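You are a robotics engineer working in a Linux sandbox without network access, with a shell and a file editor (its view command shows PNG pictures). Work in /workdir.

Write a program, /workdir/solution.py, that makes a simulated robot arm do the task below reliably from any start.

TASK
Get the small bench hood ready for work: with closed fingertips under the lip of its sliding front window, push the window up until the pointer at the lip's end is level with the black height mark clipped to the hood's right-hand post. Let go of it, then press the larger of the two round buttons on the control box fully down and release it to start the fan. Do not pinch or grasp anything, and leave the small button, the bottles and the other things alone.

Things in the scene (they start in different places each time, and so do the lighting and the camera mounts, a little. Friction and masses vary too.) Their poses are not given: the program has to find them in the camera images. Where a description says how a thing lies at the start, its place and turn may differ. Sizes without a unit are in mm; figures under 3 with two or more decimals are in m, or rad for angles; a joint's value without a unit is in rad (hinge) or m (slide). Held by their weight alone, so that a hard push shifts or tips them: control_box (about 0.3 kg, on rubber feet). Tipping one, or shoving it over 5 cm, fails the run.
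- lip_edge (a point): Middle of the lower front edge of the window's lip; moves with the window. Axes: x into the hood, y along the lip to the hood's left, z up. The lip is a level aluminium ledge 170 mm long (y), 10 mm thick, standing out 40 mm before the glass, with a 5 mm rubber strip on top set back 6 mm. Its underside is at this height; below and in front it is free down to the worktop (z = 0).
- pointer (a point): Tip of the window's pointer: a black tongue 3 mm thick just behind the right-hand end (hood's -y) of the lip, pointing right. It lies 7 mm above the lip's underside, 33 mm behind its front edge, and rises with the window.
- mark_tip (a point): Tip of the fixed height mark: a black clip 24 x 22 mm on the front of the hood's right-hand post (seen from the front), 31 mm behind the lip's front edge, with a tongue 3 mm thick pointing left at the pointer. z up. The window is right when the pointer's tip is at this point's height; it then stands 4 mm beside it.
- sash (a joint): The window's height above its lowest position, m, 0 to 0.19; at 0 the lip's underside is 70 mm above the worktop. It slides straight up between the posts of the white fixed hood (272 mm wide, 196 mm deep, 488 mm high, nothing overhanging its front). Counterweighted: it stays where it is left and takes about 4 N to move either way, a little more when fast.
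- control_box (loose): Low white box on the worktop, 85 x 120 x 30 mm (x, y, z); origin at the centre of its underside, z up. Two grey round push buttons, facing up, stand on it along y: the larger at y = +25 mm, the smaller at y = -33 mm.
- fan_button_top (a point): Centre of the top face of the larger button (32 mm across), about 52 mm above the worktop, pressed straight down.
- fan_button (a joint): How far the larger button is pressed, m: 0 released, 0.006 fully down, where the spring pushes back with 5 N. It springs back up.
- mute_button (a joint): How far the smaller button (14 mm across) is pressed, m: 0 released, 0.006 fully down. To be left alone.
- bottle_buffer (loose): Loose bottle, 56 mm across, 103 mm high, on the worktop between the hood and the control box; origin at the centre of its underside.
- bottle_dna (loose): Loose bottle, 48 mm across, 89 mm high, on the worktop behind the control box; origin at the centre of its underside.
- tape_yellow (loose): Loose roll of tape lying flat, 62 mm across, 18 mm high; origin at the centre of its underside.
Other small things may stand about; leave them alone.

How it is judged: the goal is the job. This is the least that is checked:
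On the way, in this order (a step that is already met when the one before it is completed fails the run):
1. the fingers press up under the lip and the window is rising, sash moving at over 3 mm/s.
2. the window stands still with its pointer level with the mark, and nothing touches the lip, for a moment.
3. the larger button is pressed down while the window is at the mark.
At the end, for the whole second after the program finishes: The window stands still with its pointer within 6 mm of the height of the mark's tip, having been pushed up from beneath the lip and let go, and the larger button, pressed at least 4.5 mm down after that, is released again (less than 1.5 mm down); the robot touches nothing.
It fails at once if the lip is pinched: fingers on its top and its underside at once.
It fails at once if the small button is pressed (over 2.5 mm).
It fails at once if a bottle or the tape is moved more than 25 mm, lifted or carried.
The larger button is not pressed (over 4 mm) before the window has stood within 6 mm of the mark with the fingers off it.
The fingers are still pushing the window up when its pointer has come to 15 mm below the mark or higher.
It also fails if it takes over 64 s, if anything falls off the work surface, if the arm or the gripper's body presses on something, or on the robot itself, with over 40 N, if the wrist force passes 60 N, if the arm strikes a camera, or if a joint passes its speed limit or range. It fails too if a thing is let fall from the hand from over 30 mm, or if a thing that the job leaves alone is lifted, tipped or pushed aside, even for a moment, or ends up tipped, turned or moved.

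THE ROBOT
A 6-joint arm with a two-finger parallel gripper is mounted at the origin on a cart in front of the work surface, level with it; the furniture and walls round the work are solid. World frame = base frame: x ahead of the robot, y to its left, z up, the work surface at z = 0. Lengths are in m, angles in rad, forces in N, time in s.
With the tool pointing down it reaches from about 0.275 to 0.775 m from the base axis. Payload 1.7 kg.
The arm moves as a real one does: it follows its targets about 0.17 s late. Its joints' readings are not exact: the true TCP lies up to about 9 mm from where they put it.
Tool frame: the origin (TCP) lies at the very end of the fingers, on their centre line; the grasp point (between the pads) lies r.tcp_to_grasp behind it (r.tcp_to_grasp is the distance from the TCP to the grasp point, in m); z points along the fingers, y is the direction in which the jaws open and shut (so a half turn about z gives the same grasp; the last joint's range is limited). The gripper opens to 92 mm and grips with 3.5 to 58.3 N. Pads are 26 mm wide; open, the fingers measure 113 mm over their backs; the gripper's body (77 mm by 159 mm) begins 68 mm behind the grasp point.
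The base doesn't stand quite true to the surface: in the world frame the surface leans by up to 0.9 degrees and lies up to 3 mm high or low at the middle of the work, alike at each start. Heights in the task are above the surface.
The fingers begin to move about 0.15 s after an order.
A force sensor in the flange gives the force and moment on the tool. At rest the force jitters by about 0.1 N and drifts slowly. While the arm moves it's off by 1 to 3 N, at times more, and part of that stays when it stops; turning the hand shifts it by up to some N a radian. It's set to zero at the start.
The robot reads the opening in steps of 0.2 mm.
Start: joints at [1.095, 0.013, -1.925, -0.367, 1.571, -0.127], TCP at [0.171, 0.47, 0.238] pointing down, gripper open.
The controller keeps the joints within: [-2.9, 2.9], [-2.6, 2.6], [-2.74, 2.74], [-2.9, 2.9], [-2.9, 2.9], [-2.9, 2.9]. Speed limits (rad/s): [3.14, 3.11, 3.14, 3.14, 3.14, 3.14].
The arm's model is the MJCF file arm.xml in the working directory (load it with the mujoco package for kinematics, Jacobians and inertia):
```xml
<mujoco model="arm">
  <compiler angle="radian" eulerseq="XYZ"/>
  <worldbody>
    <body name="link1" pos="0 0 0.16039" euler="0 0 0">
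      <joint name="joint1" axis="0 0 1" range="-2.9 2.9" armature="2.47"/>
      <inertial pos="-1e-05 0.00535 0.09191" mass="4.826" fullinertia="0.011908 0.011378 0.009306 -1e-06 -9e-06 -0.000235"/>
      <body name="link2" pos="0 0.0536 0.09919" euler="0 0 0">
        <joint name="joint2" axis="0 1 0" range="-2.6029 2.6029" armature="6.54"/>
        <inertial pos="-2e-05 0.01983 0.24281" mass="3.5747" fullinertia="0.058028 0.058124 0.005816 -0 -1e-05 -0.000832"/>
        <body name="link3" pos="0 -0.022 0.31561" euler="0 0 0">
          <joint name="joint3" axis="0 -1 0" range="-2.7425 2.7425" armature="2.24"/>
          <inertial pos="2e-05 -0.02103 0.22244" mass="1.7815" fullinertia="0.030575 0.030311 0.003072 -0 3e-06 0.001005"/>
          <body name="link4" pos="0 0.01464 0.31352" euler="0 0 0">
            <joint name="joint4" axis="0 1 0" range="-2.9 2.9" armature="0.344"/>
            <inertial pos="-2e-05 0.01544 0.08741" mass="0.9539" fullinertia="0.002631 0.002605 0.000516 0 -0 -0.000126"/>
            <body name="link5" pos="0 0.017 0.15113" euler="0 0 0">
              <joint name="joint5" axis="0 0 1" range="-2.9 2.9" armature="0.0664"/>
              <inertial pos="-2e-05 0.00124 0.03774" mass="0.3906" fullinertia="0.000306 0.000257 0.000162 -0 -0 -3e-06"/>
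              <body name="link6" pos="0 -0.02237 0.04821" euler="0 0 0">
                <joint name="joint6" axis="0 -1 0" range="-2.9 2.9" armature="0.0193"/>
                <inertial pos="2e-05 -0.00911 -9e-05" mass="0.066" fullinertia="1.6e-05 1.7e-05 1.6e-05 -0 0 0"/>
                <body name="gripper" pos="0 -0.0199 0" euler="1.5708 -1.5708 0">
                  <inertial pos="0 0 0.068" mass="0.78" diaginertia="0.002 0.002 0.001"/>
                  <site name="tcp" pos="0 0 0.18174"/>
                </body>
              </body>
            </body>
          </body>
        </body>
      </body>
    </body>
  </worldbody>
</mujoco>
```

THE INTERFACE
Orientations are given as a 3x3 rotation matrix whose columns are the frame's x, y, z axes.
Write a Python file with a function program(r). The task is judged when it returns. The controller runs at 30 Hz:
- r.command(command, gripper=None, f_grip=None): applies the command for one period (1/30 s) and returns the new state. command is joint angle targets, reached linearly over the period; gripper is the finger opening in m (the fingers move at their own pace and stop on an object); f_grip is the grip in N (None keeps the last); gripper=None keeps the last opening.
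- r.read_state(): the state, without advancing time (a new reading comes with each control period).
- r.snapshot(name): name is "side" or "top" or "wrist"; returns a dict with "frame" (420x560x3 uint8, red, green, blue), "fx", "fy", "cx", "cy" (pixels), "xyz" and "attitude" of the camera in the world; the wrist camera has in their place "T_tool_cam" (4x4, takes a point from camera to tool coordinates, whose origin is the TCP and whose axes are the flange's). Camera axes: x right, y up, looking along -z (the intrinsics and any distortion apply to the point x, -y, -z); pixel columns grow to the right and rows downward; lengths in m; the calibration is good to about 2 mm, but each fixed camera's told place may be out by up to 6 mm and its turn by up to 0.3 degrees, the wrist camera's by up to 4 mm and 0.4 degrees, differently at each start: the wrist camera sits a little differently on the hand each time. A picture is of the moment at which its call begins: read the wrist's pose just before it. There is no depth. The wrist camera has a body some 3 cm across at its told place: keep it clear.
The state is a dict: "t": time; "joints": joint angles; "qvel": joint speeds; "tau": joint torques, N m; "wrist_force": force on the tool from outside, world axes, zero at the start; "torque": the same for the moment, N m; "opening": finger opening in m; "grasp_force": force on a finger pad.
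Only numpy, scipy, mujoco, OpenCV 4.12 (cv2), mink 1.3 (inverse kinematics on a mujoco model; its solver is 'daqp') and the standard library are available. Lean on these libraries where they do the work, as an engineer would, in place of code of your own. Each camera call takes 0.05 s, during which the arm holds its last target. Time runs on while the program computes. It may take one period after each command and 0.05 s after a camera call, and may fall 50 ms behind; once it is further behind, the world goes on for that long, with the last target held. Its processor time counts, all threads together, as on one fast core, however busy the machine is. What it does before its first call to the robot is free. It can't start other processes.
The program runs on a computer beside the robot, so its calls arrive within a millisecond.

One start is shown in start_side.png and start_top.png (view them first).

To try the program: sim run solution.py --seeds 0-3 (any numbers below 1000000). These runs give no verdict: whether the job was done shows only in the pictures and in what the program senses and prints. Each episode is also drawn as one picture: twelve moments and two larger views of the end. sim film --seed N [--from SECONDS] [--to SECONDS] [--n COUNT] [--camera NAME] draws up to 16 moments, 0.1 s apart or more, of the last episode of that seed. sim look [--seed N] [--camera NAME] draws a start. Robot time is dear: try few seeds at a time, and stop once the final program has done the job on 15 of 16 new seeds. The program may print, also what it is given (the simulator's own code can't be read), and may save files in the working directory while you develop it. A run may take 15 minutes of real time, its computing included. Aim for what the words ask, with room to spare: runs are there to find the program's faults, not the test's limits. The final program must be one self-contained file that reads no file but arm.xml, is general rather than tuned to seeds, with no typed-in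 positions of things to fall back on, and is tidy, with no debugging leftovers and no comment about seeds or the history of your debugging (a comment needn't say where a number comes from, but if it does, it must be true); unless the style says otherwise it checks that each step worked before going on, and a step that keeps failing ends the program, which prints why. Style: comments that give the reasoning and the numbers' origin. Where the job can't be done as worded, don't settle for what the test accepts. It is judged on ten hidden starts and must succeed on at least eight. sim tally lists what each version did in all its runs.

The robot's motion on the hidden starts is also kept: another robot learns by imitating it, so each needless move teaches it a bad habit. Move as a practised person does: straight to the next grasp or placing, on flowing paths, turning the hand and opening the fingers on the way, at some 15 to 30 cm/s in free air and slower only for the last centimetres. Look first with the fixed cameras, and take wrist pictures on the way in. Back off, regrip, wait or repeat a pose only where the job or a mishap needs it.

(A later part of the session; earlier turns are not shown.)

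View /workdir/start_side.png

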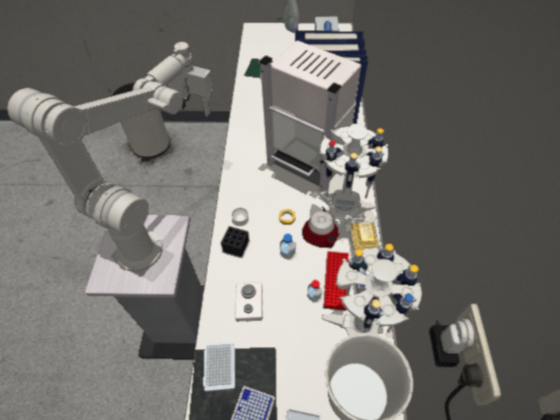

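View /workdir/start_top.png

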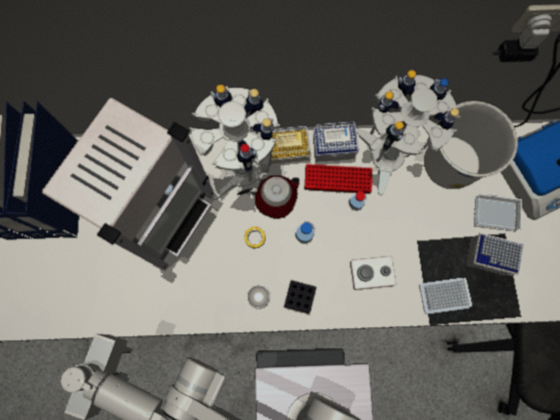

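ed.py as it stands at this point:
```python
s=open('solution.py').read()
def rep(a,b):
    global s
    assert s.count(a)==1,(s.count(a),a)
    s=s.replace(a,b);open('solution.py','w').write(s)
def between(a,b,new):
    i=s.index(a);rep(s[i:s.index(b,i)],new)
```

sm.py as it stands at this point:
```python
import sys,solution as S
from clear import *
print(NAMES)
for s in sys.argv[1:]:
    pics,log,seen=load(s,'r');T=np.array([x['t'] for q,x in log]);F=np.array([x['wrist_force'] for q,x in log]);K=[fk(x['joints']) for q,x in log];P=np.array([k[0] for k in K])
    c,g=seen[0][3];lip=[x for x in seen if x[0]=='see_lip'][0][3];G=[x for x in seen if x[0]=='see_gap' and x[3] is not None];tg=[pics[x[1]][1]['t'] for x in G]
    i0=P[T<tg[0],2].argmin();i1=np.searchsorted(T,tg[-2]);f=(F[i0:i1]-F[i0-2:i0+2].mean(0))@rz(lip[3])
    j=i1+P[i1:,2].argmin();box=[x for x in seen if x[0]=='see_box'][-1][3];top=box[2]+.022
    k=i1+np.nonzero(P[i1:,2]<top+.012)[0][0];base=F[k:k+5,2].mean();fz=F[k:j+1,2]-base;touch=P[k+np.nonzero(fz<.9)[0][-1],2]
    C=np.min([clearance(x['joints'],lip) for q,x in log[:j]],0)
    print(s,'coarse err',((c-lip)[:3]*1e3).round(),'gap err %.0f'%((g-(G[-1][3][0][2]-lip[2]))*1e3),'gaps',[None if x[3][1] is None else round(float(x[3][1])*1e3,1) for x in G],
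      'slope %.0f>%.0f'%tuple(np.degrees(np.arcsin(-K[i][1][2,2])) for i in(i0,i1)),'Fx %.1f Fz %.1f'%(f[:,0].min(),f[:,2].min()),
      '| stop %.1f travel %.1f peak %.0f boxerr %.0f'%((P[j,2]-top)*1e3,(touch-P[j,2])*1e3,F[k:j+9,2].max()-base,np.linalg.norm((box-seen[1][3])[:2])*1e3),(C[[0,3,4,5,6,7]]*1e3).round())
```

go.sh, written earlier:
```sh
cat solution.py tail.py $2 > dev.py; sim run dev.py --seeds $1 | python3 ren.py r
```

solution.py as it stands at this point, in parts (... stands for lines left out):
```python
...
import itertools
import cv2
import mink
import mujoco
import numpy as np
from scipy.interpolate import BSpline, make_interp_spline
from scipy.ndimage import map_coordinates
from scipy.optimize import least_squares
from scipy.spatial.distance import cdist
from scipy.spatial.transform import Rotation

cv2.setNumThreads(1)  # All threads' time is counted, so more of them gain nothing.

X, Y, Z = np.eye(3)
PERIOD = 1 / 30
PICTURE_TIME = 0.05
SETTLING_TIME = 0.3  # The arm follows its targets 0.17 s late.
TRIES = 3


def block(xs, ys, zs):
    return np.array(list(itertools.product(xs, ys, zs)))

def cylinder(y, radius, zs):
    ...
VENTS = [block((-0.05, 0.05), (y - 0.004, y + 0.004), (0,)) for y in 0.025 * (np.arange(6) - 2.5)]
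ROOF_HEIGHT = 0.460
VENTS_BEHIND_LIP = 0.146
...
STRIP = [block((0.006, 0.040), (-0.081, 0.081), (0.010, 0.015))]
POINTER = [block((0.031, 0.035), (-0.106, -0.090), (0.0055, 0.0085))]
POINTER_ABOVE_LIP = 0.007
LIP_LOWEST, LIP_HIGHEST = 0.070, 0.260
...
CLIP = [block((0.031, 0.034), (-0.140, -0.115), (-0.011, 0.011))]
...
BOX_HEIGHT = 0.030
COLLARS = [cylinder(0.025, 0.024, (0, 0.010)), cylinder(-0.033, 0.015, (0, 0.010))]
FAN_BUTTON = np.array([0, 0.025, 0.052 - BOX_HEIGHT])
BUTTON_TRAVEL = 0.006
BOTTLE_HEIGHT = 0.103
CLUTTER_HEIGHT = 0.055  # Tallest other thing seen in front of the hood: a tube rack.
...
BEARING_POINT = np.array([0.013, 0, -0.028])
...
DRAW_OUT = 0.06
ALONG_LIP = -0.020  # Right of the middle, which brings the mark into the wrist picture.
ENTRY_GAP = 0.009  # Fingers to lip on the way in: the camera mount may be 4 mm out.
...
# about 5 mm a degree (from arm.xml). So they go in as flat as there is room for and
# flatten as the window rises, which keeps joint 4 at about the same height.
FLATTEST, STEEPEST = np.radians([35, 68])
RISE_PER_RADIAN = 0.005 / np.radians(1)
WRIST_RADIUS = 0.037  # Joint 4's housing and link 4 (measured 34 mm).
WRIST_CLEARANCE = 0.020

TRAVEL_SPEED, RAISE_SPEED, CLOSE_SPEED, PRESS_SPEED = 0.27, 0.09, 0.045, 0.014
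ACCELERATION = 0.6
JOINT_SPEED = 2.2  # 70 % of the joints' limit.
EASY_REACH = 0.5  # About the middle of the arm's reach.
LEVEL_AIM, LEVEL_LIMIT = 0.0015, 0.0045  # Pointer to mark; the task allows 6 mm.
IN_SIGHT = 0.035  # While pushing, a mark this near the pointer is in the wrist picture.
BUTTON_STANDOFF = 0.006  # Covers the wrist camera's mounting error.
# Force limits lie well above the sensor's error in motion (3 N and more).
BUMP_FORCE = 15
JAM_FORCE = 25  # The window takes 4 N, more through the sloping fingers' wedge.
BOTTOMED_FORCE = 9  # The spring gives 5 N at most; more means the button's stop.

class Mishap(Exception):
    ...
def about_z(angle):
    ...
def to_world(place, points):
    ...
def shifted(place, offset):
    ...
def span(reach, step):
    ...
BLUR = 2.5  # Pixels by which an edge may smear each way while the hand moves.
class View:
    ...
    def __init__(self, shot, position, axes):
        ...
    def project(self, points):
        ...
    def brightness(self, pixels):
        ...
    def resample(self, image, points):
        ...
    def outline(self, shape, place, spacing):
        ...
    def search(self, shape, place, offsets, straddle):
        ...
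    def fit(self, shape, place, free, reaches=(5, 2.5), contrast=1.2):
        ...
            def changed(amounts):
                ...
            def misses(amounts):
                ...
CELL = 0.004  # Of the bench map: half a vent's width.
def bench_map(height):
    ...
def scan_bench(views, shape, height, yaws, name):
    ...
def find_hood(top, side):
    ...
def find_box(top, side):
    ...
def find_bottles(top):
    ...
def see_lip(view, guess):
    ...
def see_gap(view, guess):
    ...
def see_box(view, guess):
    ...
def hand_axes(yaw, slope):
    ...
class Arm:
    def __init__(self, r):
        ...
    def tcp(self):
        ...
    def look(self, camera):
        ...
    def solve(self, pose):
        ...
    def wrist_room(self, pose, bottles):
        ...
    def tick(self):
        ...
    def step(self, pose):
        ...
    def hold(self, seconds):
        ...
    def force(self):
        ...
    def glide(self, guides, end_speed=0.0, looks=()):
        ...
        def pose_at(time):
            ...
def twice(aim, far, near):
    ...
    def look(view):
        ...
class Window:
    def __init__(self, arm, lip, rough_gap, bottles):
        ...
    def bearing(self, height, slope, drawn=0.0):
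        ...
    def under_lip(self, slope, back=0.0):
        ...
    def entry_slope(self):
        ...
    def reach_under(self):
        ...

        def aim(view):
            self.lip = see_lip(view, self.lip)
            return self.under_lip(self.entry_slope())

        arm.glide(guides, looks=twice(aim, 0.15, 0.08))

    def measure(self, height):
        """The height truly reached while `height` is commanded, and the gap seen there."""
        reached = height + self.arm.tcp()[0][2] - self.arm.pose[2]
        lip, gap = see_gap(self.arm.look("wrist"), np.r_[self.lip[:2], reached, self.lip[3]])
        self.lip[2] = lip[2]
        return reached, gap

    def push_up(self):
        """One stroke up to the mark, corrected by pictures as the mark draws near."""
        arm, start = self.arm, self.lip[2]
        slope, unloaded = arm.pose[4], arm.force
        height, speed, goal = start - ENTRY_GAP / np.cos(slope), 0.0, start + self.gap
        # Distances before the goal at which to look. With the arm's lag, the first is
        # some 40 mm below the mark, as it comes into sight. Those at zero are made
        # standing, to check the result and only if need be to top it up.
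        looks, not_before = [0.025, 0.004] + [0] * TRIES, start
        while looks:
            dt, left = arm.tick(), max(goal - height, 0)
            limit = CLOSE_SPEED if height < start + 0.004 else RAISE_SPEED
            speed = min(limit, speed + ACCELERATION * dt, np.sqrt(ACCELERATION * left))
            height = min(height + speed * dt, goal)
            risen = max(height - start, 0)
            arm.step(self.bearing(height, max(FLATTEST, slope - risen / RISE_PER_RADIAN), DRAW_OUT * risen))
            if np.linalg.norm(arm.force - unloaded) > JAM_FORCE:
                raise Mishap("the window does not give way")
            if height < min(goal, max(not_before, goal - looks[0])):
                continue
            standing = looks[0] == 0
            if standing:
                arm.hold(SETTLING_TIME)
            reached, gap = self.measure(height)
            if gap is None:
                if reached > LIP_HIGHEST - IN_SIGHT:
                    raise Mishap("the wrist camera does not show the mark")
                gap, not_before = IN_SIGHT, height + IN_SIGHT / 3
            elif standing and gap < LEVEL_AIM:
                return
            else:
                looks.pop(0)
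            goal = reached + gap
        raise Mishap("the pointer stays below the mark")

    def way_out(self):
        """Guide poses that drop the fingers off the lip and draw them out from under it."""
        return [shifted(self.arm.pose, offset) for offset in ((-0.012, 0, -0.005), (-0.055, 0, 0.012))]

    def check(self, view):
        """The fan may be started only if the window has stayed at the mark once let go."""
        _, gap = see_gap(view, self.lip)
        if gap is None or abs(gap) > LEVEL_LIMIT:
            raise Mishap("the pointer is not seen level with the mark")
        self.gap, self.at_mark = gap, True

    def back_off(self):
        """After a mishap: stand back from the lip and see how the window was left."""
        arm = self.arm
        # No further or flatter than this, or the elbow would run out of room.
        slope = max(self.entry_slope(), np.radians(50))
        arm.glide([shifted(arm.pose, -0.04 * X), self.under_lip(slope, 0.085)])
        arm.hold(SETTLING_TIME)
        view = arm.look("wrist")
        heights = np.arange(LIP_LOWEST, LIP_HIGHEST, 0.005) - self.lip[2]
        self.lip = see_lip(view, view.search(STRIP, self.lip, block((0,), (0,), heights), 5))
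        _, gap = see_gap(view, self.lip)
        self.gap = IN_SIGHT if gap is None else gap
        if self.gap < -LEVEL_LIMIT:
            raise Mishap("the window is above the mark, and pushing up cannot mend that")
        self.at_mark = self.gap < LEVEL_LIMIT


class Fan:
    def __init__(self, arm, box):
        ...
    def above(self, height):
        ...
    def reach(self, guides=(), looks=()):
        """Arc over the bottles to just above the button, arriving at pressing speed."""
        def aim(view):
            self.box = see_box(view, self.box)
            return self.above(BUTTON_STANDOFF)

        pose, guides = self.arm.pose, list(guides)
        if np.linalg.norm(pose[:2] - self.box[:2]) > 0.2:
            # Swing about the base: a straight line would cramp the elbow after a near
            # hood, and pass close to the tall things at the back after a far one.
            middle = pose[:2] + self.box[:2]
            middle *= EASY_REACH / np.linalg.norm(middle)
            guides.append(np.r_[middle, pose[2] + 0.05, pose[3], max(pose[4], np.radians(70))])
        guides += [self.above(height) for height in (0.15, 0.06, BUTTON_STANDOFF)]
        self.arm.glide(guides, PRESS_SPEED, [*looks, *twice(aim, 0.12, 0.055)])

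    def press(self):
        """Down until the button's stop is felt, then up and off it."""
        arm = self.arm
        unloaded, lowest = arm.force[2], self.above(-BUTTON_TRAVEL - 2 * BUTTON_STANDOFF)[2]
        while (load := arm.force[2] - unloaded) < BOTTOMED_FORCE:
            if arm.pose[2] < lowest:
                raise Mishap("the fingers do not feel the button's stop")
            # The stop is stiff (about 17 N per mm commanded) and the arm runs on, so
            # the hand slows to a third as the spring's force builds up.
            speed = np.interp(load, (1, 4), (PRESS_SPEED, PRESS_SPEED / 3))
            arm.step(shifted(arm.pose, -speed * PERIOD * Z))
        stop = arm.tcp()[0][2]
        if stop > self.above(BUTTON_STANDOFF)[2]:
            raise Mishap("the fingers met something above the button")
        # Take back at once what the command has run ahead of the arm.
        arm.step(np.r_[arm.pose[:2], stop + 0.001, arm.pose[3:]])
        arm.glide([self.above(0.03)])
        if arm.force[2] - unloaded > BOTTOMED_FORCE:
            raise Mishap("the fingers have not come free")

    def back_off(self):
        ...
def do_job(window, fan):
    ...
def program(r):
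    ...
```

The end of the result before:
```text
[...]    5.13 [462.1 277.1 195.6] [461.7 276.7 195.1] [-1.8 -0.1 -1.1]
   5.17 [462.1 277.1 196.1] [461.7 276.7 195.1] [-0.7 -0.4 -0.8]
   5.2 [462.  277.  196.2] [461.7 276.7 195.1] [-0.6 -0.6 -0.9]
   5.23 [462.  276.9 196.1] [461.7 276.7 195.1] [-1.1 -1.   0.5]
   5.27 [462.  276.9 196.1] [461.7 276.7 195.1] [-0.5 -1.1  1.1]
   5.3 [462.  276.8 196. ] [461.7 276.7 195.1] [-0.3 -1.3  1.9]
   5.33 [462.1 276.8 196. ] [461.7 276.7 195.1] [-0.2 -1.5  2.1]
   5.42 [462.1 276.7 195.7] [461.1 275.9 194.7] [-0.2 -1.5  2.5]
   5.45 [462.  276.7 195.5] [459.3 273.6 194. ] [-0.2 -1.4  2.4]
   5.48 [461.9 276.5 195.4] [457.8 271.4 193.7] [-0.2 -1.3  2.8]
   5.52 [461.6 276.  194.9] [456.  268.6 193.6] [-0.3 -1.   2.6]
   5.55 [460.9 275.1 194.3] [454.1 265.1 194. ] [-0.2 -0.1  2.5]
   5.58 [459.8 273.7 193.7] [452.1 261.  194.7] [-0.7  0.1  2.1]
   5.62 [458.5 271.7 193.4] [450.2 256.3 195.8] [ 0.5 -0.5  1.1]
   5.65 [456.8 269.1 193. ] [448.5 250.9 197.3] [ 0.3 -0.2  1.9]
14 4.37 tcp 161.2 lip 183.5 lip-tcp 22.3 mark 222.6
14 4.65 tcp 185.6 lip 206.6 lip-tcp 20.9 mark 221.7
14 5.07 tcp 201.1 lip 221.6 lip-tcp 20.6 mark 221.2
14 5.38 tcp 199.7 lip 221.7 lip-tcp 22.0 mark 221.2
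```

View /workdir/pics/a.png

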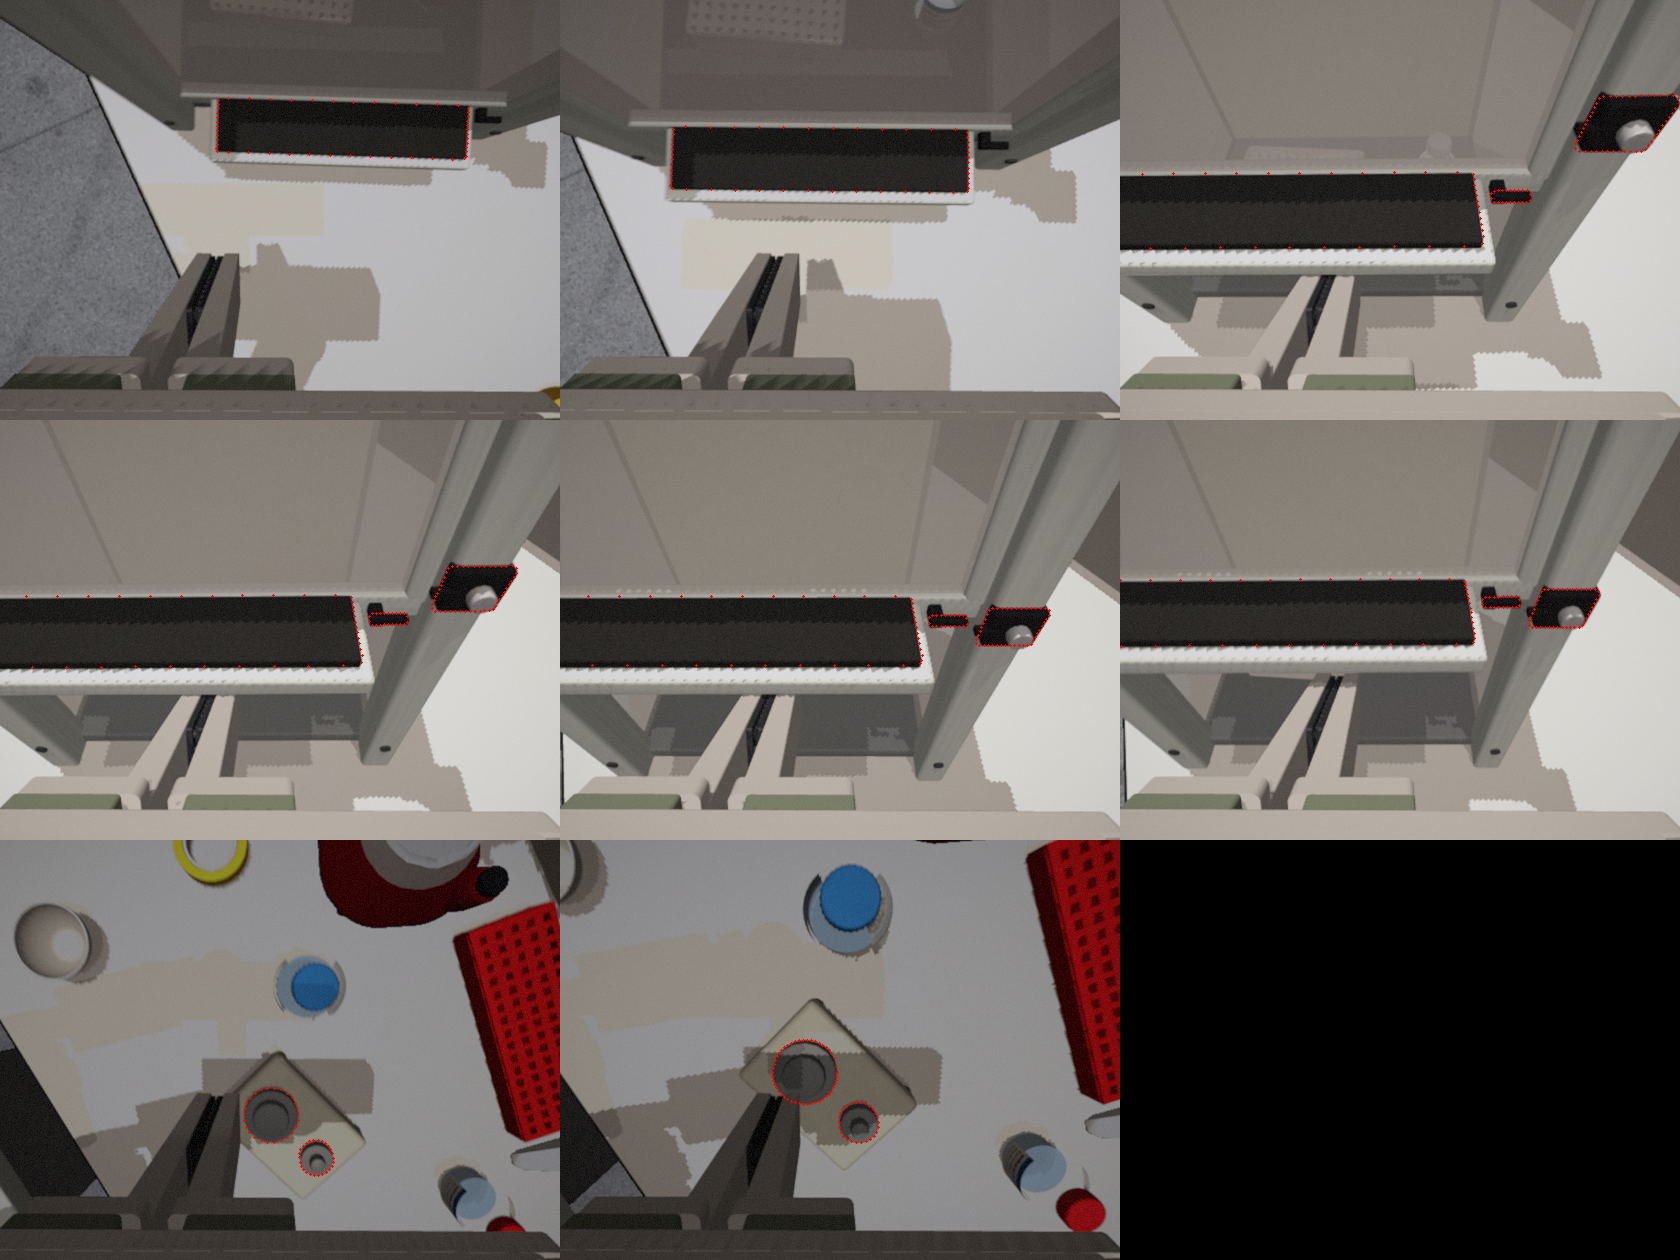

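```bash
cd /workdir; python3 - <<'E'
from ed import *
between("    def measure(self","    def way_out(self",'''    def push_up(self):
        """One stroke up to the mark, corrected by pictures as the mark draws near."""
        arm, start = self.arm, self.lip[2]
        slope, unloaded = arm.pose[4], arm.force
        height, speed, goal = start - ENTRY_GAP / np.cos(slope), 0.0, start + self.gap
        # Distances below the goal at which to look: as the mark comes into sight, on
        # the slow last stretch, then standing, to check and only if need be to top up.
        looks, not_before = [0.042, 0.008] + [RUN_ON] * TRIES, start
        while looks:
            dt = arm.tick()
            limit = CLOSE_SPEED if height < start + 0.004 else RAISE_SPEED
            braking = np.sqrt(CREEP_SPEED ** 2 + ACCELERATION * max(goal - CREEP_LENGTH - height, 0))
            speed = min(limit, speed + ACCELERATION * dt, braking)
            height += speed * dt
            risen = max(height - start, 0)
            arm.step(self.bearing(height, max(FLATTEST, slope - risen / RISE_PER_RADIAN), DRAW_OUT * risen))
            if np.linalg.norm(arm.force - unloaded) > JAM_FORCE:
                raise Mishap("the window does not give way")

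            reached = height + arm.tcp()[0][2] - arm.pose[2]
            if reached < max(not_before, goal - looks[0]):
                continue
            standing = looks[0] == RUN_ON
            if standing:
                arm.hold(SETTLING_TIME)
                reached = height + arm.tcp()[0][2] - arm.pose[2]
            lip, gap = see_gap(arm.look("wrist"), np.r_[self.lip[:2], reached, self.lip[3]])
            self.lip[2] = lip[2]
            if gap is None:
                if reached > LIP_HIGHEST - IN_SIGHT:
                    raise Mishap("the wrist camera does not show the mark")
                gap, not_before = IN_SIGHT, reached + IN_SIGHT / 3
            elif standing and gap < RUN_ON:
                return
            else:
                looks.pop(0)
            goal = reached + gap
            height = min(height, goal)
        raise Mishap("the pointer stays below the mark")

''')
import ed
ed.s=ed.s.replace("PRESS_SPEED","CREEP_SPEED")
rep("LEVEL_AIM, LEVEL_LIMIT = 0.0015, 0.0045  # Pointer to mark; the task allows 6 mm.\n",'''# An overshoot cannot be mended from below, and the arm was measured to settle up to
# 3.5 mm off its command. So the stroke ends at a creep, on the measured height.
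CREEP_LENGTH = 0.007
RUN_ON = 0.002  # How far the lagging arm goes on from a creep.
LEVEL_LIMIT = 0.0045  # Pointer to mark; the task allows 6 mm.
''')
rep("SETTLING_TIME = 0.3 ","SETTLING_TIME = 0.23 ")
rep("            if arm.pose[2] < lowest:","            if arm.tcp()[0][2] < lowest:")
rep("        arm.hold(SETTLING_TIME)\n        view","        arm.hold(2 * SETTLING_TIME)\n        view")
E
export OPENBLAS_NUM_THREADS=1; python3 clear.py | grep -c Done; for s in 8 15 2-3; do bash go.sh $s | grep -v -e see_ -e find_ -e printed -e ' run$'; done; python3 sm.py 8 15 2 3
```

```text
16
seed 8: ran (11.02 s, 0.12 s of it while the program computed)
  peaks (forces smoothed over 0.04 s; joint_speed as a share of its limit): {'wrist_N': 15.31, 'joint_speed': 0.54}
    Done: pointer +1.2 mm from the mark, fan button pressed and released.
seed 8 drawn, picture: /workdir/pics/film_28_8.png
seed 15: ran (12.0 s, 0.13 s of it while the program computed)
  peaks (forces smoothed over 0.04 s; joint_speed as a share of its limit): {'wrist_N': 15.26, 'joint_speed': 0.69}
    Done: pointer +2.4 mm from the mark, fan button pressed and released.
seed 15 drawn, picture: /workdir/pics/film_29_15.png
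seed 2: ran (10.55 s, 0.12 s of it while the program computed)
  peaks (forces smoothed over 0.04 s; joint_speed as a share of its limit): {'wrist_N': 12.12, 'joint_speed': 0.6}
    Done: pointer +2.1 mm from the mark, fan button pressed and released.
seed 3: ran (11.17 s, 0.11 s of it while the program computed)
  peaks (forces smoothed over 0.04 s; joint_speed as a share of its limit): {'wrist_N': 16.24, 'joint_speed': 0.63}
    Done: pointer +1.0 mm from the mark, fan button pressed and released.
seed 2 drawn, picture: /workdir/pics/film_31_2.png
seed 3 drawn, picture: /workdir/pics/film_31_3.png
post glass body-lip carousel vortex armz fingerz base
8 coarse err [-4. -4. -4.] gap err 3 gaps [40.2, 6.0, -1.0, -1.2] slope 56>35 Fx -9.6 Fz -8.8 | stop -6.0 travel 6.7 peak 14 boxerr 6 [ 31. 112. 113.  75.  23.  96.]
15 coarse err [-9.  0.  3.] gap err 0 gaps [40.2, 5.2, -1.6, -2.4] slope 56>35 Fx -7.7 Fz -7.0 | stop -6.6 travel 6.6 peak 14 boxerr 7 [ 32. 121. 118.  69.  17.  56.]
2 coarse err [ 2.  4. -2.] gap err -5 gaps [47.0, 7.6, -1.2, -2.1] slope 52>35 Fx -4.3 Fz -6.5 | stop -3.8 travel 6.2 peak 12 boxerr 4 [ 36.  87.  45.  82.  45. 108.]
3 coarse err [-5. -8. -3.] gap err 7 gaps [33.8, 7.1, -1.1, -1.0] slope 47>35 Fx -4.7 Fz -7.3 | stop -6.3 travel 6.3 peak 14 boxerr 5 [40. 89. 89. 82. 49. 71.]
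```

```bash
cd /workdir; python3 - <<'E'
from ed import *
rep("RUN_ON = 0.002  # How far the lagging arm goes on from a creep.","RUN_ON = 0.003  # How far the lagging arm goes on from a creep (measured).")
E
cat > fault.py <<'E'

_sl, _ck, _n = see_lip, Window.check, [0, 0]
def see_lip(v, g):
    _n[0] += 1
    return shifted(_sl(v, shifted(g, .03 * X) if _n[0] == 2 else g), -.03 * X) if _n[0] <= 2 else _sl(v, g)
def _check(s, v):
    _n[1] += 1
    if _n[1] == 1: raise Mishap('injected')
    return _ck(s, v)
Window.check = _check
E
export OPENBLAS_NUM_THREADS=1; bash go.sh 15 fault.py; python3 sm.py 15; cat solution.py
```

```text
seed 15: ran (7.67 s, 0.13 s of it while the program computed)
  peaks (forces smoothed over 0.04 s; joint_speed as a share of its limit): {'wrist_N': 1.05, 'joint_speed': 0.51}
  printed:
    0.05 find_hood [[0.4337, 0.2815, 0.07, 0.9328], 0.148]
    0.05 find_box [0.4299, -0.1998, 0.03, 0.2828]
    1.80 see_lip [0.4243, 0.2574, 0.0675, 0.9287]
    2.08 see_lip [0.4225, 0.2575, 0.0688, 0.9318]
    Trying again: the window is not where the fingers should have pushed it.
    Stopped: the wrist camera does not show the lip clearly.
seed 15 drawn, picture: /workdir/pics/film_32_15.png
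1 run
post glass body-lip carousel vortex armz fingerz base
"""Push the bench hood's window up to its height mark, then start the fan.

The fixed cameras give the rough layout (to a centimetre or two). Wrist pictures
taken on the way in correct each target, and measure the pointer against the mark
within one picture, so that the errors of the arm and the camera mount cancel.

Units are m, rad, N and s. A thing's place is (x, y, z, yaw); the hand's pose is
(x, y, z, yaw, slope) of the TCP, the slope being the fingers' angle below level.
Sizes are "given" by the task or "measured" in pictures from the robot's cameras.
"""
import itertools

import cv2
import mink
import mujoco
import numpy as np
from scipy.interpolate import BSpline, make_interp_spline
from scipy.ndimage import map_coordinates
from scipy.optimize import least_squares
from scipy.spatial.distance import cdist
from scipy.spatial.transform import Rotation

cv2.setNumThreads(1)  # All threads' time is counted, so more of them gain nothing.

X, Y, Z = np.eye(3)
PERIOD = 1 / 30
PICTURE_TIME = 0.05
SETTLING_TIME = 0.23  # The arm follows its targets 0.17 s late.
TRIES = 3


def block(xs, ys, zs):
    return np.array(list(itertools.product(xs, ys, zs)))


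def cylinder(y, radius, zs):
    turn = np.linspace(0, 2 * np.pi, 24, endpoint=False)
    return np.array([(radius * np.cos(a), y + radius * np.sin(a), z) for a in turn for z in zs])


# Shapes to look for: lists of convex parts that are darker than their surroundings.
# Six vents in the hood's roof, and where their middle lies (all measured).
VENTS = [block((-0.05, 0.05), (y - 0.004, y + 0.004), (0,)) for y in 0.025 * (np.arange(6) - 2.5)]
ROOF_HEIGHT = 0.460
VENTS_BEHIND_LIP = 0.146
# From the lip's lower front edge. Heights and set-backs are given, extents in y and
# the pointer's depth are measured.
STRIP = [block((0.006, 0.040), (-0.081, 0.081), (0.010, 0.015))]
POINTER = [block((0.031, 0.035), (-0.106, -0.090), (0.0055, 0.0085))]
POINTER_ABOVE_LIP = 0.007
LIP_LOWEST, LIP_HIGHEST = 0.070, 0.260
# The mark's clip: x and y as above, z from its tongue, which shows by only a few
# pixels. Its depth, its y and that the tongue is at mid-height are measured.
CLIP = [block((0.031, 0.034), (-0.140, -0.115), (-0.011, 0.011))]
# The collars round both buttons, from the top of the control box (sizes measured).
BOX_HEIGHT = 0.030
COLLARS = [cylinder(0.025, 0.024, (0, 0.010)), cylinder(-0.033, 0.015, (0, 0.010))]
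FAN_BUTTON = np.array([0, 0.025, 0.052 - BOX_HEIGHT])
BUTTON_TRAVEL = 0.006
BOTTLE_HEIGHT = 0.103
CLUTTER_HEIGHT = 0.055  # Tallest other thing seen in front of the hood: a tube rack.

# The lip's edge rests on the fingers' upper side (half of the 26 mm pad width), far
# enough from their ends to leave the tips 1 to 2 cm under the lip. Tool frame.
BEARING_POINT = np.array([0.013, 0, -0.028])
# If the sloping fingers creep inwards as they lift, friction wedges them against the
# lip (25 N measured). Drawn out a little instead, friction helps to lift. This share
# of the rise is several times what the bench's lean (1.6 %) can take back.
DRAW_OUT = 0.06
ALONG_LIP = -0.020  # Right of the middle, which brings the mark into the wrist picture.
ENTRY_GAP = 0.009  # Fingers to lip on the way in: the camera mount may be 4 mm out.
# Flatter fingers push more squarely upwards, but drop joint 4 towards the bench by
# about 5 mm a degree (from arm.xml). So they go in as flat as there is room for and
# flatten as the window rises, which keeps joint 4 at about the same height.
FLATTEST, STEEPEST = np.radians([35, 68])
RISE_PER_RADIAN = 0.005 / np.radians(1)
WRIST_RADIUS = 0.037  # Joint 4's housing and link 4 (measured 34 mm).
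WRIST_CLEARANCE = 0.020

TRAVEL_SPEED, RAISE_SPEED, CLOSE_SPEED, CREEP_SPEED = 0.27, 0.09, 0.045, 0.014
ACCELERATION = 0.6
JOINT_SPEED = 2.2  # 70 % of the joints' limit.
EASY_REACH = 0.5  # About the middle of the arm's reach.
# An overshoot cannot be mended from below, and the arm was measured to settle up to
# 3.5 mm off its command. So the stroke ends at a creep, on the measured height.
CREEP_LENGTH = 0.007
RUN_ON = 0.003  # How far the lagging arm goes on from a creep (measured).
LEVEL_LIMIT = 0.0045  # Pointer to mark; the task allows 6 mm.
IN_SIGHT = 0.035  # While pushing, a mark this near the pointer is in the wrist picture.
BUTTON_STANDOFF = 0.006  # Covers the wrist camera's mounting error.
# Force limits lie well above the sensor's error in motion (3 N and more).
BUMP_FORCE = 15
JAM_FORCE = 25  # The window takes 4 N, more through the sloping fingers' wedge.
BOTTOMED_FORCE = 9  # The spring gives 5 N at most; more means the button's stop.


class Mishap(Exception):
    """A step did not work."""


def about_z(angle):
    return Rotation.from_rotvec(angle * Z).as_matrix()


def to_world(place, points):
    return place[:3] + np.asarray(points) @ about_z(place[3]).T


def shifted(place, offset):
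    """A place or pose moved by an offset along its own heading, its left and up."""
    return np.r_[to_world(place, offset), place[3:]]


def span(reach, step):
    return np.arange(-reach, reach + step / 2, step)


# ------------------------------------------------------------------ seeing

BLUR = 2.5  # Pixels by which an edge may smear each way while the hand moves.


class View:
    """A picture together with the camera's pose in the world."""

    def __init__(self, shot, position, axes):
        self.position, self.axes = position, axes
        self.focal = np.array([shot["fx"], -shot["fy"]])
        self.centre = np.array([shot["cx"], shot["cy"]])
        self.colour = shot["frame"]
        grey = cv2.cvtColor(self.colour, cv2.COLOR_RGB2GRAY).astype(np.float32)
        # The offset keeps noise in black areas from looking like contrast.
        self.grey = cv2.GaussianBlur(grey, (0, 0), 0.7) + 10

    def project(self, points):
        p = (points - self.position) @ self.axes
        return self.centre - self.focal * p[..., :2] / p[..., 2:]

    def brightness(self, pixels):
        """NaN outside the picture."""
        return map_coordinates(self.grey, [pixels[..., 1], pixels[..., 0]], order=1, cval=np.nan)

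    def resample(self, image, points):
        pixels = self.project(points).astype(np.float32)
        return cv2.remap(image, pixels, None, cv2.INTER_LINEAR, borderMode=cv2.BORDER_REPLICATE)

    def outline(self, shape, place, spacing):
        """Points along a shape's silhouette (own frame) and outward normals (picture)."""
        points, normals = [], []
        for part in shape:
            pixels = self.project(to_world(place, part))
            hull = cv2.convexHull(pixels.astype(np.float32), returnPoints=False).ravel()
            for i, j in zip(hull, np.roll(hull, -1)):
                du, dv = pixels[j] - pixels[i]
                length = np.hypot(du, dv)
                # Capped, so that long sides cannot outvote the short ones.
                count = int(np.clip(length / spacing, 1, 12))
                points.extend(np.linspace(part[i], part[j], 2 * count + 1)[1::2])
                normals.extend([(dv / length, -du / length)] * count)
        return np.array(points), np.array(normals)

    def search(self, shape, place, offsets, straddle):
        """The offset place at which the outline best parts dark from light.

        Brightness is compared `straddle` pixels inside and outside, as a ratio, which
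        is the same in light and shade, and capped, so that no one edge can dominate.
        """
        points, normals = self.outline(shape, place, 2 * straddle)
        pixels = self.project(to_world(place, offsets[:, None] + points))
        ratio = self.brightness(pixels + straddle * normals) / self.brightness(pixels - straddle * normals)
        score = np.nansum(np.tanh(np.log(ratio)), axis=1)
        return shifted(place, offsets[score.argmax()])

    def fit(self, shape, place, free, reaches=(5, 2.5), contrast=1.2):
        """Fit the outline to the dark-to-light edges within `reaches` pixels of it.

        `free` names what may change, of "xyza" (own axes and yaw). Returns the place
        and the share of the outline that lies on an edge whose brightness ratio is
        over `contrast`.
        """
        basis = np.eye(4)[["xyza".index(name) for name in free]]
        for reach in reaches:
            points, normals = self.outline(shape, place, 3)
            across = normals[:, None]
            lines = self.project(to_world(place, points))[:, None] + span(reach, 0.25)[:, None] * across
            rise = self.brightness(lines + 1.25 * across) - self.brightness(lines - 1.25 * across)
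            edges = lines[np.arange(len(points)), np.nan_to_num(rise).argmax(axis=1)]
            outer, inner = (self.brightness(edges + side * BLUR * normals) for side in (1, -1))
            clear = outer > contrast * inner
            if clear.sum() < 2 * len(free):
                return place, 0.0

            def changed(amounts):
                change = amounts @ basis
                return np.r_[to_world(place, change[:3]), place[3] + change[3]]

            def misses(amounts):
                pixels = self.project(to_world(changed(amounts), points))
                return ((pixels - edges) * normals).sum(axis=1)[clear]

            best = least_squares(misses, np.zeros(len(free)), loss="soft_l1", f_scale=reach / 6,
                                 x_scale=0.01, ftol=1e-3, max_nfev=10)
            place = changed(best.x)
        return place, np.sum(np.abs(best.fun) < BLUR) / len(points)


CELL = 0.004  # Of the bench map: half a vent's width.


def bench_map(height):
    """A level grid of world points over everything in reach ahead of the robot."""
    x, y = np.meshgrid(np.arange(0.2, 0.85, CELL), span(0.75, CELL))
    return np.dstack([x, y, np.full_like(x, height)])


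def scan_bench(views, shape, height, yaws, name):
    """Place of a shape at a known height, by template matching in both fixed views."""
    grid = bench_map(height)
    maps = [np.log(view.resample(view.grey, grid)) for view in views]
    half = int(np.linalg.norm(np.vstack(shape)[:, :2], axis=1).max() / CELL)
    size, zoom = 2 * half + 1, 8
    best_score, best_place = -1, None
    for yaw in yaws:
        drawing = np.ones((size * zoom, size * zoom), np.float32)
        for part in shape:
            corners = ((part @ about_z(yaw).T)[:, :2] / CELL + size / 2) * zoom
            cv2.fillConvexPoly(drawing, cv2.convexHull(corners.astype(np.int32)), 0)
        template = cv2.resize(drawing, (size, size), interpolation=cv2.INTER_AREA)
        first, second = (cv2.matchTemplate(m, template, cv2.TM_CCOEFF_NORMED) for m in maps)
        # The two cameras were measured to disagree by up to 24 mm: six cells each way.
        both = (first + cv2.dilate(second, np.ones((13, 13)))) / 2
        _, score, _, (column, row) = cv2.minMaxLoc(both)
        if score > best_score:
            best_score, best_place = score, np.r_[grid[row + half, column + half], yaw]
    if best_score < 0.4:
        raise Mishap(f"the fixed cameras do not show the {name}")
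    return best_place


def find_hood(top, side):
    """Rough place of the lip, and rough distance from the pointer up to the mark."""
    roof = scan_bench((top, side), VENTS, ROOF_HEIGHT, np.radians(np.arange(0, 180, 5)), "hood")
    if about_z(roof[3])[:2, 0] @ roof[:2] < 0:  # The vents look the same half a turn round.
        roof[3] -= np.pi
    roof, _ = top.fit(VENTS, roof, "xya", reaches=(3, 2))

    # Heights are read against a feature in the same picture, so that the camera's own
    # error drops out. The side camera sees height best.
    roof_seen = side.search(VENTS, roof, block(span(0.033, 0.003), span(0.033, 0.003), (0,)), 1.2)
    lip = np.r_[to_world(roof_seen, -VENTS_BEHIND_LIP * X)[:2], LIP_LOWEST, roof[3]]
    travel = np.arange(0, LIP_HIGHEST - LIP_LOWEST, 0.002)
    lip = side.search(STRIP, lip, block((0,), span(0.009, 0.003), travel), 1.5)
    lip[:2] = to_world(roof, -VENTS_BEHIND_LIP * X)[:2]
    lip = top.search(STRIP, lip, block(span(0.014, 0.002), span(0.034, 0.002), (0,)), 1.5)

    # A pipette stand can hide the mark from the side, so it is read from the top.
    above = block((0,), (0,), np.arange(0.025, LIP_HIGHEST + 0.02 - lip[2], 0.002))
    halfway = above.mean(axis=0)
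    mark = top.search(CLIP, shifted(lip, halfway), above - halfway, 1.5)
    return lip, mark[2] - lip[2] - POINTER_ABOVE_LIP


def find_box(top, side):
    box = scan_bench((top, side), COLLARS, BOX_HEIGHT, np.radians(np.arange(0, 360, 12)), "buttons")
    return top.fit(COLLARS, box, "xya", reaches=(3, 2))[0]


def find_bottles(top):
    """Points that may be a bottle's top: both bottles are blue, the bench is not."""
    grid = bench_map(BOTTLE_HEIGHT)
    colour = top.resample(top.colour, grid).astype(float)
    return grid[colour[..., 2] > 1.3 * colour[..., 0] + 10]


def see_lip(view, guess):
    """The lip from the wrist camera; the strip's known length gives its distance."""
    around = span(0.028, 0.004)
    lip = view.search(STRIP, guess, block(around, around, span(0.021, 0.007)), 5)
    lip, support = view.fit(STRIP, lip, "xyza", reaches=(7, 4, 2.5))
    if support < 0.75:
        raise Mishap("the wrist camera does not show the lip clearly")
    return lip


def see_gap(view, guess):
    """The lip, and how far the mark is above the pointer (None if out of sight)."""
    # From close up an end of the strip is out of the picture, so x stays as known.
    lip = view.search(STRIP, guess, block((0,), span(0.006, 0.003), span(0.021, 0.003)), 5)
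    lip, strip_support = view.fit(STRIP, lip, "yza")
    lip, pointer_support = view.fit(POINTER, lip, "z", reaches=(4, 2.5))
    if min(strip_support, pointer_support) < 0.45:
        raise Mishap("the window is not where the fingers should have pushed it")
    above = block((0,), span(0.002, 0.002), np.arange(-0.02, 0.09, 0.002))
    # Half of the clip may be out of the picture; its contrast tells it from a shadow.
    mark, support = view.fit(CLIP, view.search(CLIP, lip, above, 4), "yz", contrast=1.5)
    return lip, (mark[2] - lip[2] - POINTER_ABOVE_LIP if support > 0.3 else None)


def see_box(view, guess):
    around = span(0.027, 0.003)
    box = view.search(COLLARS, guess, block(around, around, (0,)), 4)
< truncated lines 314-334 >
... like the pose.
        position, axes = self.tcp()
        self.pose = np.r_[position, np.arctan2(axes[1, 0], axes[0, 0]), np.pi / 2]
        self.time_owed = 0.0

    def tcp(self):
        self.config.update(self.state["joints"])
        site = self.config.data.site("tcp")
        return site.xpos.copy(), site.xmat.reshape(3, 3).copy()

    def look(self, camera):
        position, axes = self.tcp()
        shot = self.r.snapshot(camera)
        if camera != "wrist":
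            return View(shot, shot["xyz"], shot["attitude"])
        self.time_owed = PICTURE_TIME
        mount = shot["T_tool_cam"]
        return View(shot, position + axes @ mount[:3, 3], axes @ mount[:3, :3])

    def solve(self, pose):
        """Joint angles for a pose, on the branch that the arm is on."""
        self.config.update(self.joints)
        turn = mink.SO3.from_matrix(hand_axes(*pose[3:]))
        self.task.set_target(mink.SE3.from_rotation_and_translation(turn, pose[:3]))
        for _ in range(40):
            if np.linalg.norm(self.task.compute_error(self.config)) < 2e-5:
                return self.config.q
            self.config.integrate_inplace(mink.solve_ik(self.config, [self.task], 1.0, "daqp", 1e-8), 1.0)
        raise Mishap("a pose is out of the arm's reach")

    def wrist_room(self, pose, bottles):
        """Distance from the low-hanging link 4 to the clutter and the bottles."""
        self.solve(pose)
        link = self.config.data.body("link4")
        # Centre lines of joint 4's housing and of the link's tube (measured).
        lines = np.vstack([np.linspace((0, -0.095, 0), (0, 0.025, 0), 7),
                           np.linspace((0, 0.017, 0), (0, 0.017, 0.2), 10)])
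        points = link.xpos + lines @ link.xmat.reshape(3, 3).T
        nearest = cdist(points, bottles).min(initial=points[:, 2].min() - CLUTTER_HEIGHT)
        return nearest - WRIST_RADIUS

    def tick(self):
        """Path time for the next step; making up for a picture keeps the speed even."""
        extra = min(self.time_owed, PICTURE_TIME / 2)
        self.time_owed -= extra
        return PERIOD + extra

    def step(self, pose):
        """One control period; the fingers stay shut throughout the job."""
        self.joints, self.pose = self.solve(pose), pose
        self.state = self.r.command(self.joints, gripper=0.0, f_grip=20)

    def hold(self, seconds):
        for _ in range(round(seconds / PERIOD)):
            self.step(self.pose)

    @property
    def force(self):
        return self.state["wrist_force"]

    def glide(self, guides, end_speed=0.0, looks=()):
        """One smooth curve that leans towards the guide poses and ends on the last.

        `looks` are (distance, function) pairs, in order; a negative distance counts
        from the end. There the function gets a wrist picture, and it may return a
        better end pose, which is eased in.
        """
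        guides = np.array([self.pose, *guides])
        degree = min(3, len(guides) - 1)
        knots = np.r_[[0] * degree, np.linspace(0, 1, len(guides) - degree + 1), [1] * degree]
        poses = BSpline(knots, guides, degree)(np.linspace(0, 1, 200))
        # A turn counts as the way that the wrist, 0.2 m behind the TCP, goes with it.
        steps = np.linalg.norm(np.diff(poses, axis=0) * [1, 1, 1, 0.2, 0.2], axis=1) + 1e-9
        gone = np.r_[0, np.cumsum(steps)]
        left = gone[-1] - gone
        # Braking at half the rate lets the lagging arm close up before the target.
        speed = np.sqrt(np.minimum(2 * ACCELERATION * gone, end_speed ** 2 + ACCELERATION * left))
        speed = np.minimum(speed, TRAVEL_SPEED)
        times = np.r_[0, np.cumsum(2 * steps / (speed[1:] + speed[:-1]))]
        planned = make_interp_spline(times, poses, k=1)

        looks, unloaded = list(looks), self.force
        t, end, corrections = 0.0, poses[-1], []

        def pose_at(time):
            pose = planned(min(time, times[-1]))
            for since, correction in corrections:
                # Eased in over 60 % of the time left, so that the last stretch runs true.
                share = min(1, (time - since) / (0.6 * (times[-1] - since)))
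                pose = pose + correction * share ** 2 * (3 - 2 * share)
            return pose

        while t < times[-1]:
            if looks and np.interp(t, times, gone if looks[0][0] > 0 else -left) >= looks[0][0]:
                better = looks.pop(0)[1](self.look("wrist"))
                if better is not None:
                    corrections.append((t, better - end))
                    end = better
            # Near the base, joint 4 has to turn fast; the hand slows down for it.
            fastest = np.abs(self.solve(pose_at(t + PERIOD)) - self.joints).max() / PERIOD
            t += min(self.tick(), PERIOD * JOINT_SPEED / max(fastest, 1e-6))
            self.step(pose_at(t))
            if np.linalg.norm(self.force) > np.linalg.norm(unloaded) + BUMP_FORCE:
                raise Mishap("the hand bumped into something")


def twice(aim, far, near):
    """Looks on the way to a target: an early one, and a slower, sharper one close by.

    Either will do if the other fails, so the hand stops only if both do.
    """
    misses = []

    def look(view):
        try:
            return aim(view)
        except Mishap as mishap:
            misses.append(mishap)
            if len(misses) == 2:
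                raise

    return [(-far, look), (-near, look)]


# ------------------------------------------------------------------ the job

class Window:
    def __init__(self, arm, lip, rough_gap, bottles):
        self.arm, self.bottles = arm, bottles
        self.lip, self.gap = lip, rough_gap  # Kept at the latest measurement.
        self.at_mark = False

    def bearing(self, height, slope, drawn=0.0):
        """The pose that carries the lip's edge at this height, `drawn` nearer the tips."""
        edge = np.r_[to_world(self.lip, ALONG_LIP * Y)[:2], height]
        return np.r_[edge - hand_axes(self.lip[3], slope) @ (BEARING_POINT + drawn * Z), self.lip[3], slope]

    def under_lip(self, slope, back=0.0):
        """Fingertips straight below where they will bear, or `back` along the way in.

        That way is 10 degrees flatter than the fingers, so they close in on the lip's
        edge only gradually.
        """
        below = self.bearing(self.lip[2] - ENTRY_GAP / np.cos(slope), slope)
        return shifted(below, -back * hand_axes(0, slope - np.radians(10))[:, 2])

    def entry_slope(self):
        for slope in np.arange(FLATTEST, STEEPEST, np.radians(1.5)):
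            if self.arm.wrist_room(self.under_lip(slope), self.bottles) >= WRIST_CLEARANCE:
                return slope
        raise Mishap("there is no room for the wrist in front of the hood")

    def reach_under(self):
        """Come down in front of the lip and tip the fingers in under it.

        Tipping them draws joint 4 back towards the base, so it is left until late: done
        further out, it would fold the elbow to its limit when the hood stands near.
        """
        arm, slope = self.arm, self.entry_slope()
        entry = self.under_lip(slope)
        guides = [np.r_[self.under_lip(slope, 0.045)[:4], slope + np.radians(8)], entry]
        _, aside, _ = (arm.pose[:3] - self.lip[:3]) @ about_z(self.lip[3])
        if abs(aside) > 0.136:
            # From beyond the hood's post, swing round it. In a model of arm and hood
            # these guides keep some 3 cm between the post and the gripper or camera.
            side = np.sign(aside)
            round_post = to_world(self.lip, (-0.125, 0.21 * side, 0))
            guides = [np.r_[round_post[:2], arm.pose[2:4], np.radians(80)],
                      np.r_[shifted(entry, (-0.04, 0.04 * side, 0.14))[:4], np.radians(80)], *guides]

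        def aim(view):
            self.lip = see_lip(view, self.lip)
            return self.under_lip(self.entry_slope())

        arm.glide(guides, looks=twice(aim, 0.15, 0.08))

    def push_up(self):
        """One stroke up to the mark, corrected by pictures as the mark draws near."""
        arm, start = self.arm, self.lip[2]
        slope, unloaded = arm.pose[4], arm.force
        height, speed, goal = start - ENTRY_GAP / np.cos(slope), 0.0, start + self.gap
        # Distances below the goal at which to look: as the mark comes into sight, on
        # the slow last stretch, then standing, to check and only if need be to top up.
        looks, not_before = [0.042, 0.008] + [RUN_ON] * TRIES, start
        while looks:
            dt = arm.tick()
            limit = CLOSE_SPEED if height < start + 0.004 else RAISE_SPEED
            braking = np.sqrt(CREEP_SPEED ** 2 + ACCELERATION * max(goal - CREEP_LENGTH - height, 0))
            speed = min(limit, speed + ACCELERATION * dt, braking)
            height += speed * dt
            risen = max(height - start, 0)
            arm.step(self.bearing(height, max(FLATTEST, slope - risen / RISE_PER_RADIAN), DRAW_OUT * risen))
            if np.linalg.norm(arm.force - unloaded) > JAM_FORCE:
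                raise Mishap("the window does not give way")

            reached = height + arm.tcp()[0][2] - arm.pose[2]
            if reached < max(not_before, goal - looks[0]):
                continue
            standing = looks[0] == RUN_ON
            if standing:
                arm.hold(SETTLING_TIME)
                reached = height + arm.tcp()[0][2] - arm.pose[2]
            lip, gap = see_gap(arm.look("wrist"), np.r_[self.lip[:2], reached, self.lip[3]])
            self.lip[2] = lip[2]
            if gap is None:
                if reached > LIP_HIGHEST - IN_SIGHT:
                    raise Mishap("the wrist camera does not show the mark")
                gap, not_before = IN_SIGHT, reached + IN_SIGHT / 3
            elif standing and gap < RUN_ON:
                return
            else:
                looks.pop(0)
            goal = reached + gap
            height = min(height, goal)
        raise Mishap("the pointer stays below the mark")

    def way_out(self):
        """Guide poses that drop the fingers off the lip and draw them out from under it."""
        return [shifted(self.arm.pose, offset) for offset in ((-0.012, 0, -0.005), (-0.055, 0, 0.012))]

    def check(self, view):
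        """The fan may be started only if the window has stayed at the mark once let go."""
        _, gap = see_gap(view, self.lip)
        if gap is None or abs(gap) > LEVEL_LIMIT:
            raise Mishap("the pointer is not seen level with the mark")
        self.gap, self.at_mark = gap, True

    def back_off(self):
        """After a mishap: stand back from the lip and see how the window was left."""
        arm = self.arm
        # No further or flatter than this, or the elbow would run out of room.
        slope = max(self.entry_slope(), np.radians(50))
        arm.glide([shifted(arm.pose, -0.04 * X), self.under_lip(slope, 0.085)])
        arm.hold(2 * SETTLING_TIME)
        view = arm.look("wrist")
        heights = np.arange(LIP_LOWEST, LIP_HIGHEST, 0.005) - self.lip[2]
        self.lip = see_lip(view, view.search(STRIP, self.lip, block((0,), (0,), heights), 5))
        _, gap = see_gap(view, self.lip)
        self.gap = IN_SIGHT if gap is None else gap
        if self.gap < -LEVEL_LIMIT:
            raise Mishap("the window is above the mark, and pushing up cannot mend that")
        self.at_mark = self.gap < LEVEL_LIMIT


class Fan:
    def __init__(self, arm, box):
        self.arm, self.box = arm, box

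    def above(self, height):
        """Fingers straight down over the button; the gripper's body then clears the bottles."""
        return np.r_[to_world(self.box, FAN_BUTTON) + height * Z, self.arm.pose[3], np.pi / 2]

    def reach(self, guides=(), looks=()):
        """Arc over the bottles to just above the button, arriving at pressing speed."""
        def aim(view):
            self.box = see_box(view, self.box)
            return self.above(BUTTON_STANDOFF)

        pose, guides = self.arm.pose, list(guides)
        if np.linalg.norm(pose[:2] - self.box[:2]) > 0.2:
            # Swing about the base: a straight line would cramp the elbow after a near
            # hood, and pass close to the tall things at the back after a far one.
            middle = pose[:2] + self.box[:2]
            middle *= EASY_REACH / np.linalg.norm(middle)
            guides.append(np.r_[middle, pose[2] + 0.05, pose[3], max(pose[4], np.radians(70))])
        guides += [self.above(height) for height in (0.15, 0.06, BUTTON_STANDOFF)]
        self.arm.glide(guides, CREEP_SPEED, [*looks, *twice(aim, 0.12, 0.055)])

    def press(self):
        """Down until the button's stop is felt, then up and off it."""
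        arm = self.arm
        unloaded, lowest = arm.force[2], self.above(-BUTTON_TRAVEL - 2 * BUTTON_STANDOFF)[2]
        while (load := arm.force[2] - unloaded) < BOTTOMED_FORCE:
            if arm.tcp()[0][2] < lowest:
                raise Mishap("the fingers do not feel the button's stop")
            # The stop is stiff (about 17 N per mm commanded) and the arm runs on, so
            # the hand slows to a third as the spring's force builds up.
            speed = np.interp(load, (1, 4), (CREEP_SPEED, CREEP_SPEED / 3))
            arm.step(shifted(arm.pose, -speed * PERIOD * Z))
        stop = arm.tcp()[0][2]
        if stop > self.above(BUTTON_STANDOFF)[2]:
            raise Mishap("the fingers met something above the button")
        # Take back at once what the command has run ahead of the arm.
        arm.step(np.r_[arm.pose[:2], stop + 0.001, arm.pose[3:]])
        arm.glide([self.above(0.03)])
        if arm.force[2] - unloaded > BOTTOMED_FORCE:
            raise Mishap("the fingers have not come free")

    def back_off(self):
        self.arm.glide([np.r_[self.arm.pose[:2], self.above(0.17)[2:]]])


def do_job(window, fan):
    for tries_left in reversed(range(TRIES)):
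        try:
            if window.at_mark:
                fan.reach()
            else:
                window.reach_under()
                window.push_up()
                # 30 mm on, the fingers are off the lip and the mark is still in sight.
                fan.reach(window.way_out(), [(0.03, window.check)])
            return fan.press()
        except Mishap as mishap:
            if not tries_left:
                raise
            print(f"Trying again: {mishap}.")
            (fan if window.at_mark else window).back_off()


def program(r):
    arm = Arm(r)
    try:
        top, side = arm.look("top"), arm.look("side")
        window = Window(arm, *find_hood(top, side), find_bottles(top))
        do_job(window, Fan(arm, find_box(top, side)))
        print(f"Done: pointer {-1000 * window.gap:+.1f} mm from the mark, fan button pressed and released.")
    except Mishap as mishap:
        print(f"Stopped: {mishap}.")
Traceback (most recent call last):
  File "/workdir/sm.py", line 7, in <module>
    i0=P[T<tg[0],2].argmin();i1=np.searchsorted(T,tg[-2]);f=(F[i0:i1]-F[i0-2:i0+2].mean(0))@rz(lip[3])
           ~~^^^
IndexError: list index out of range
```

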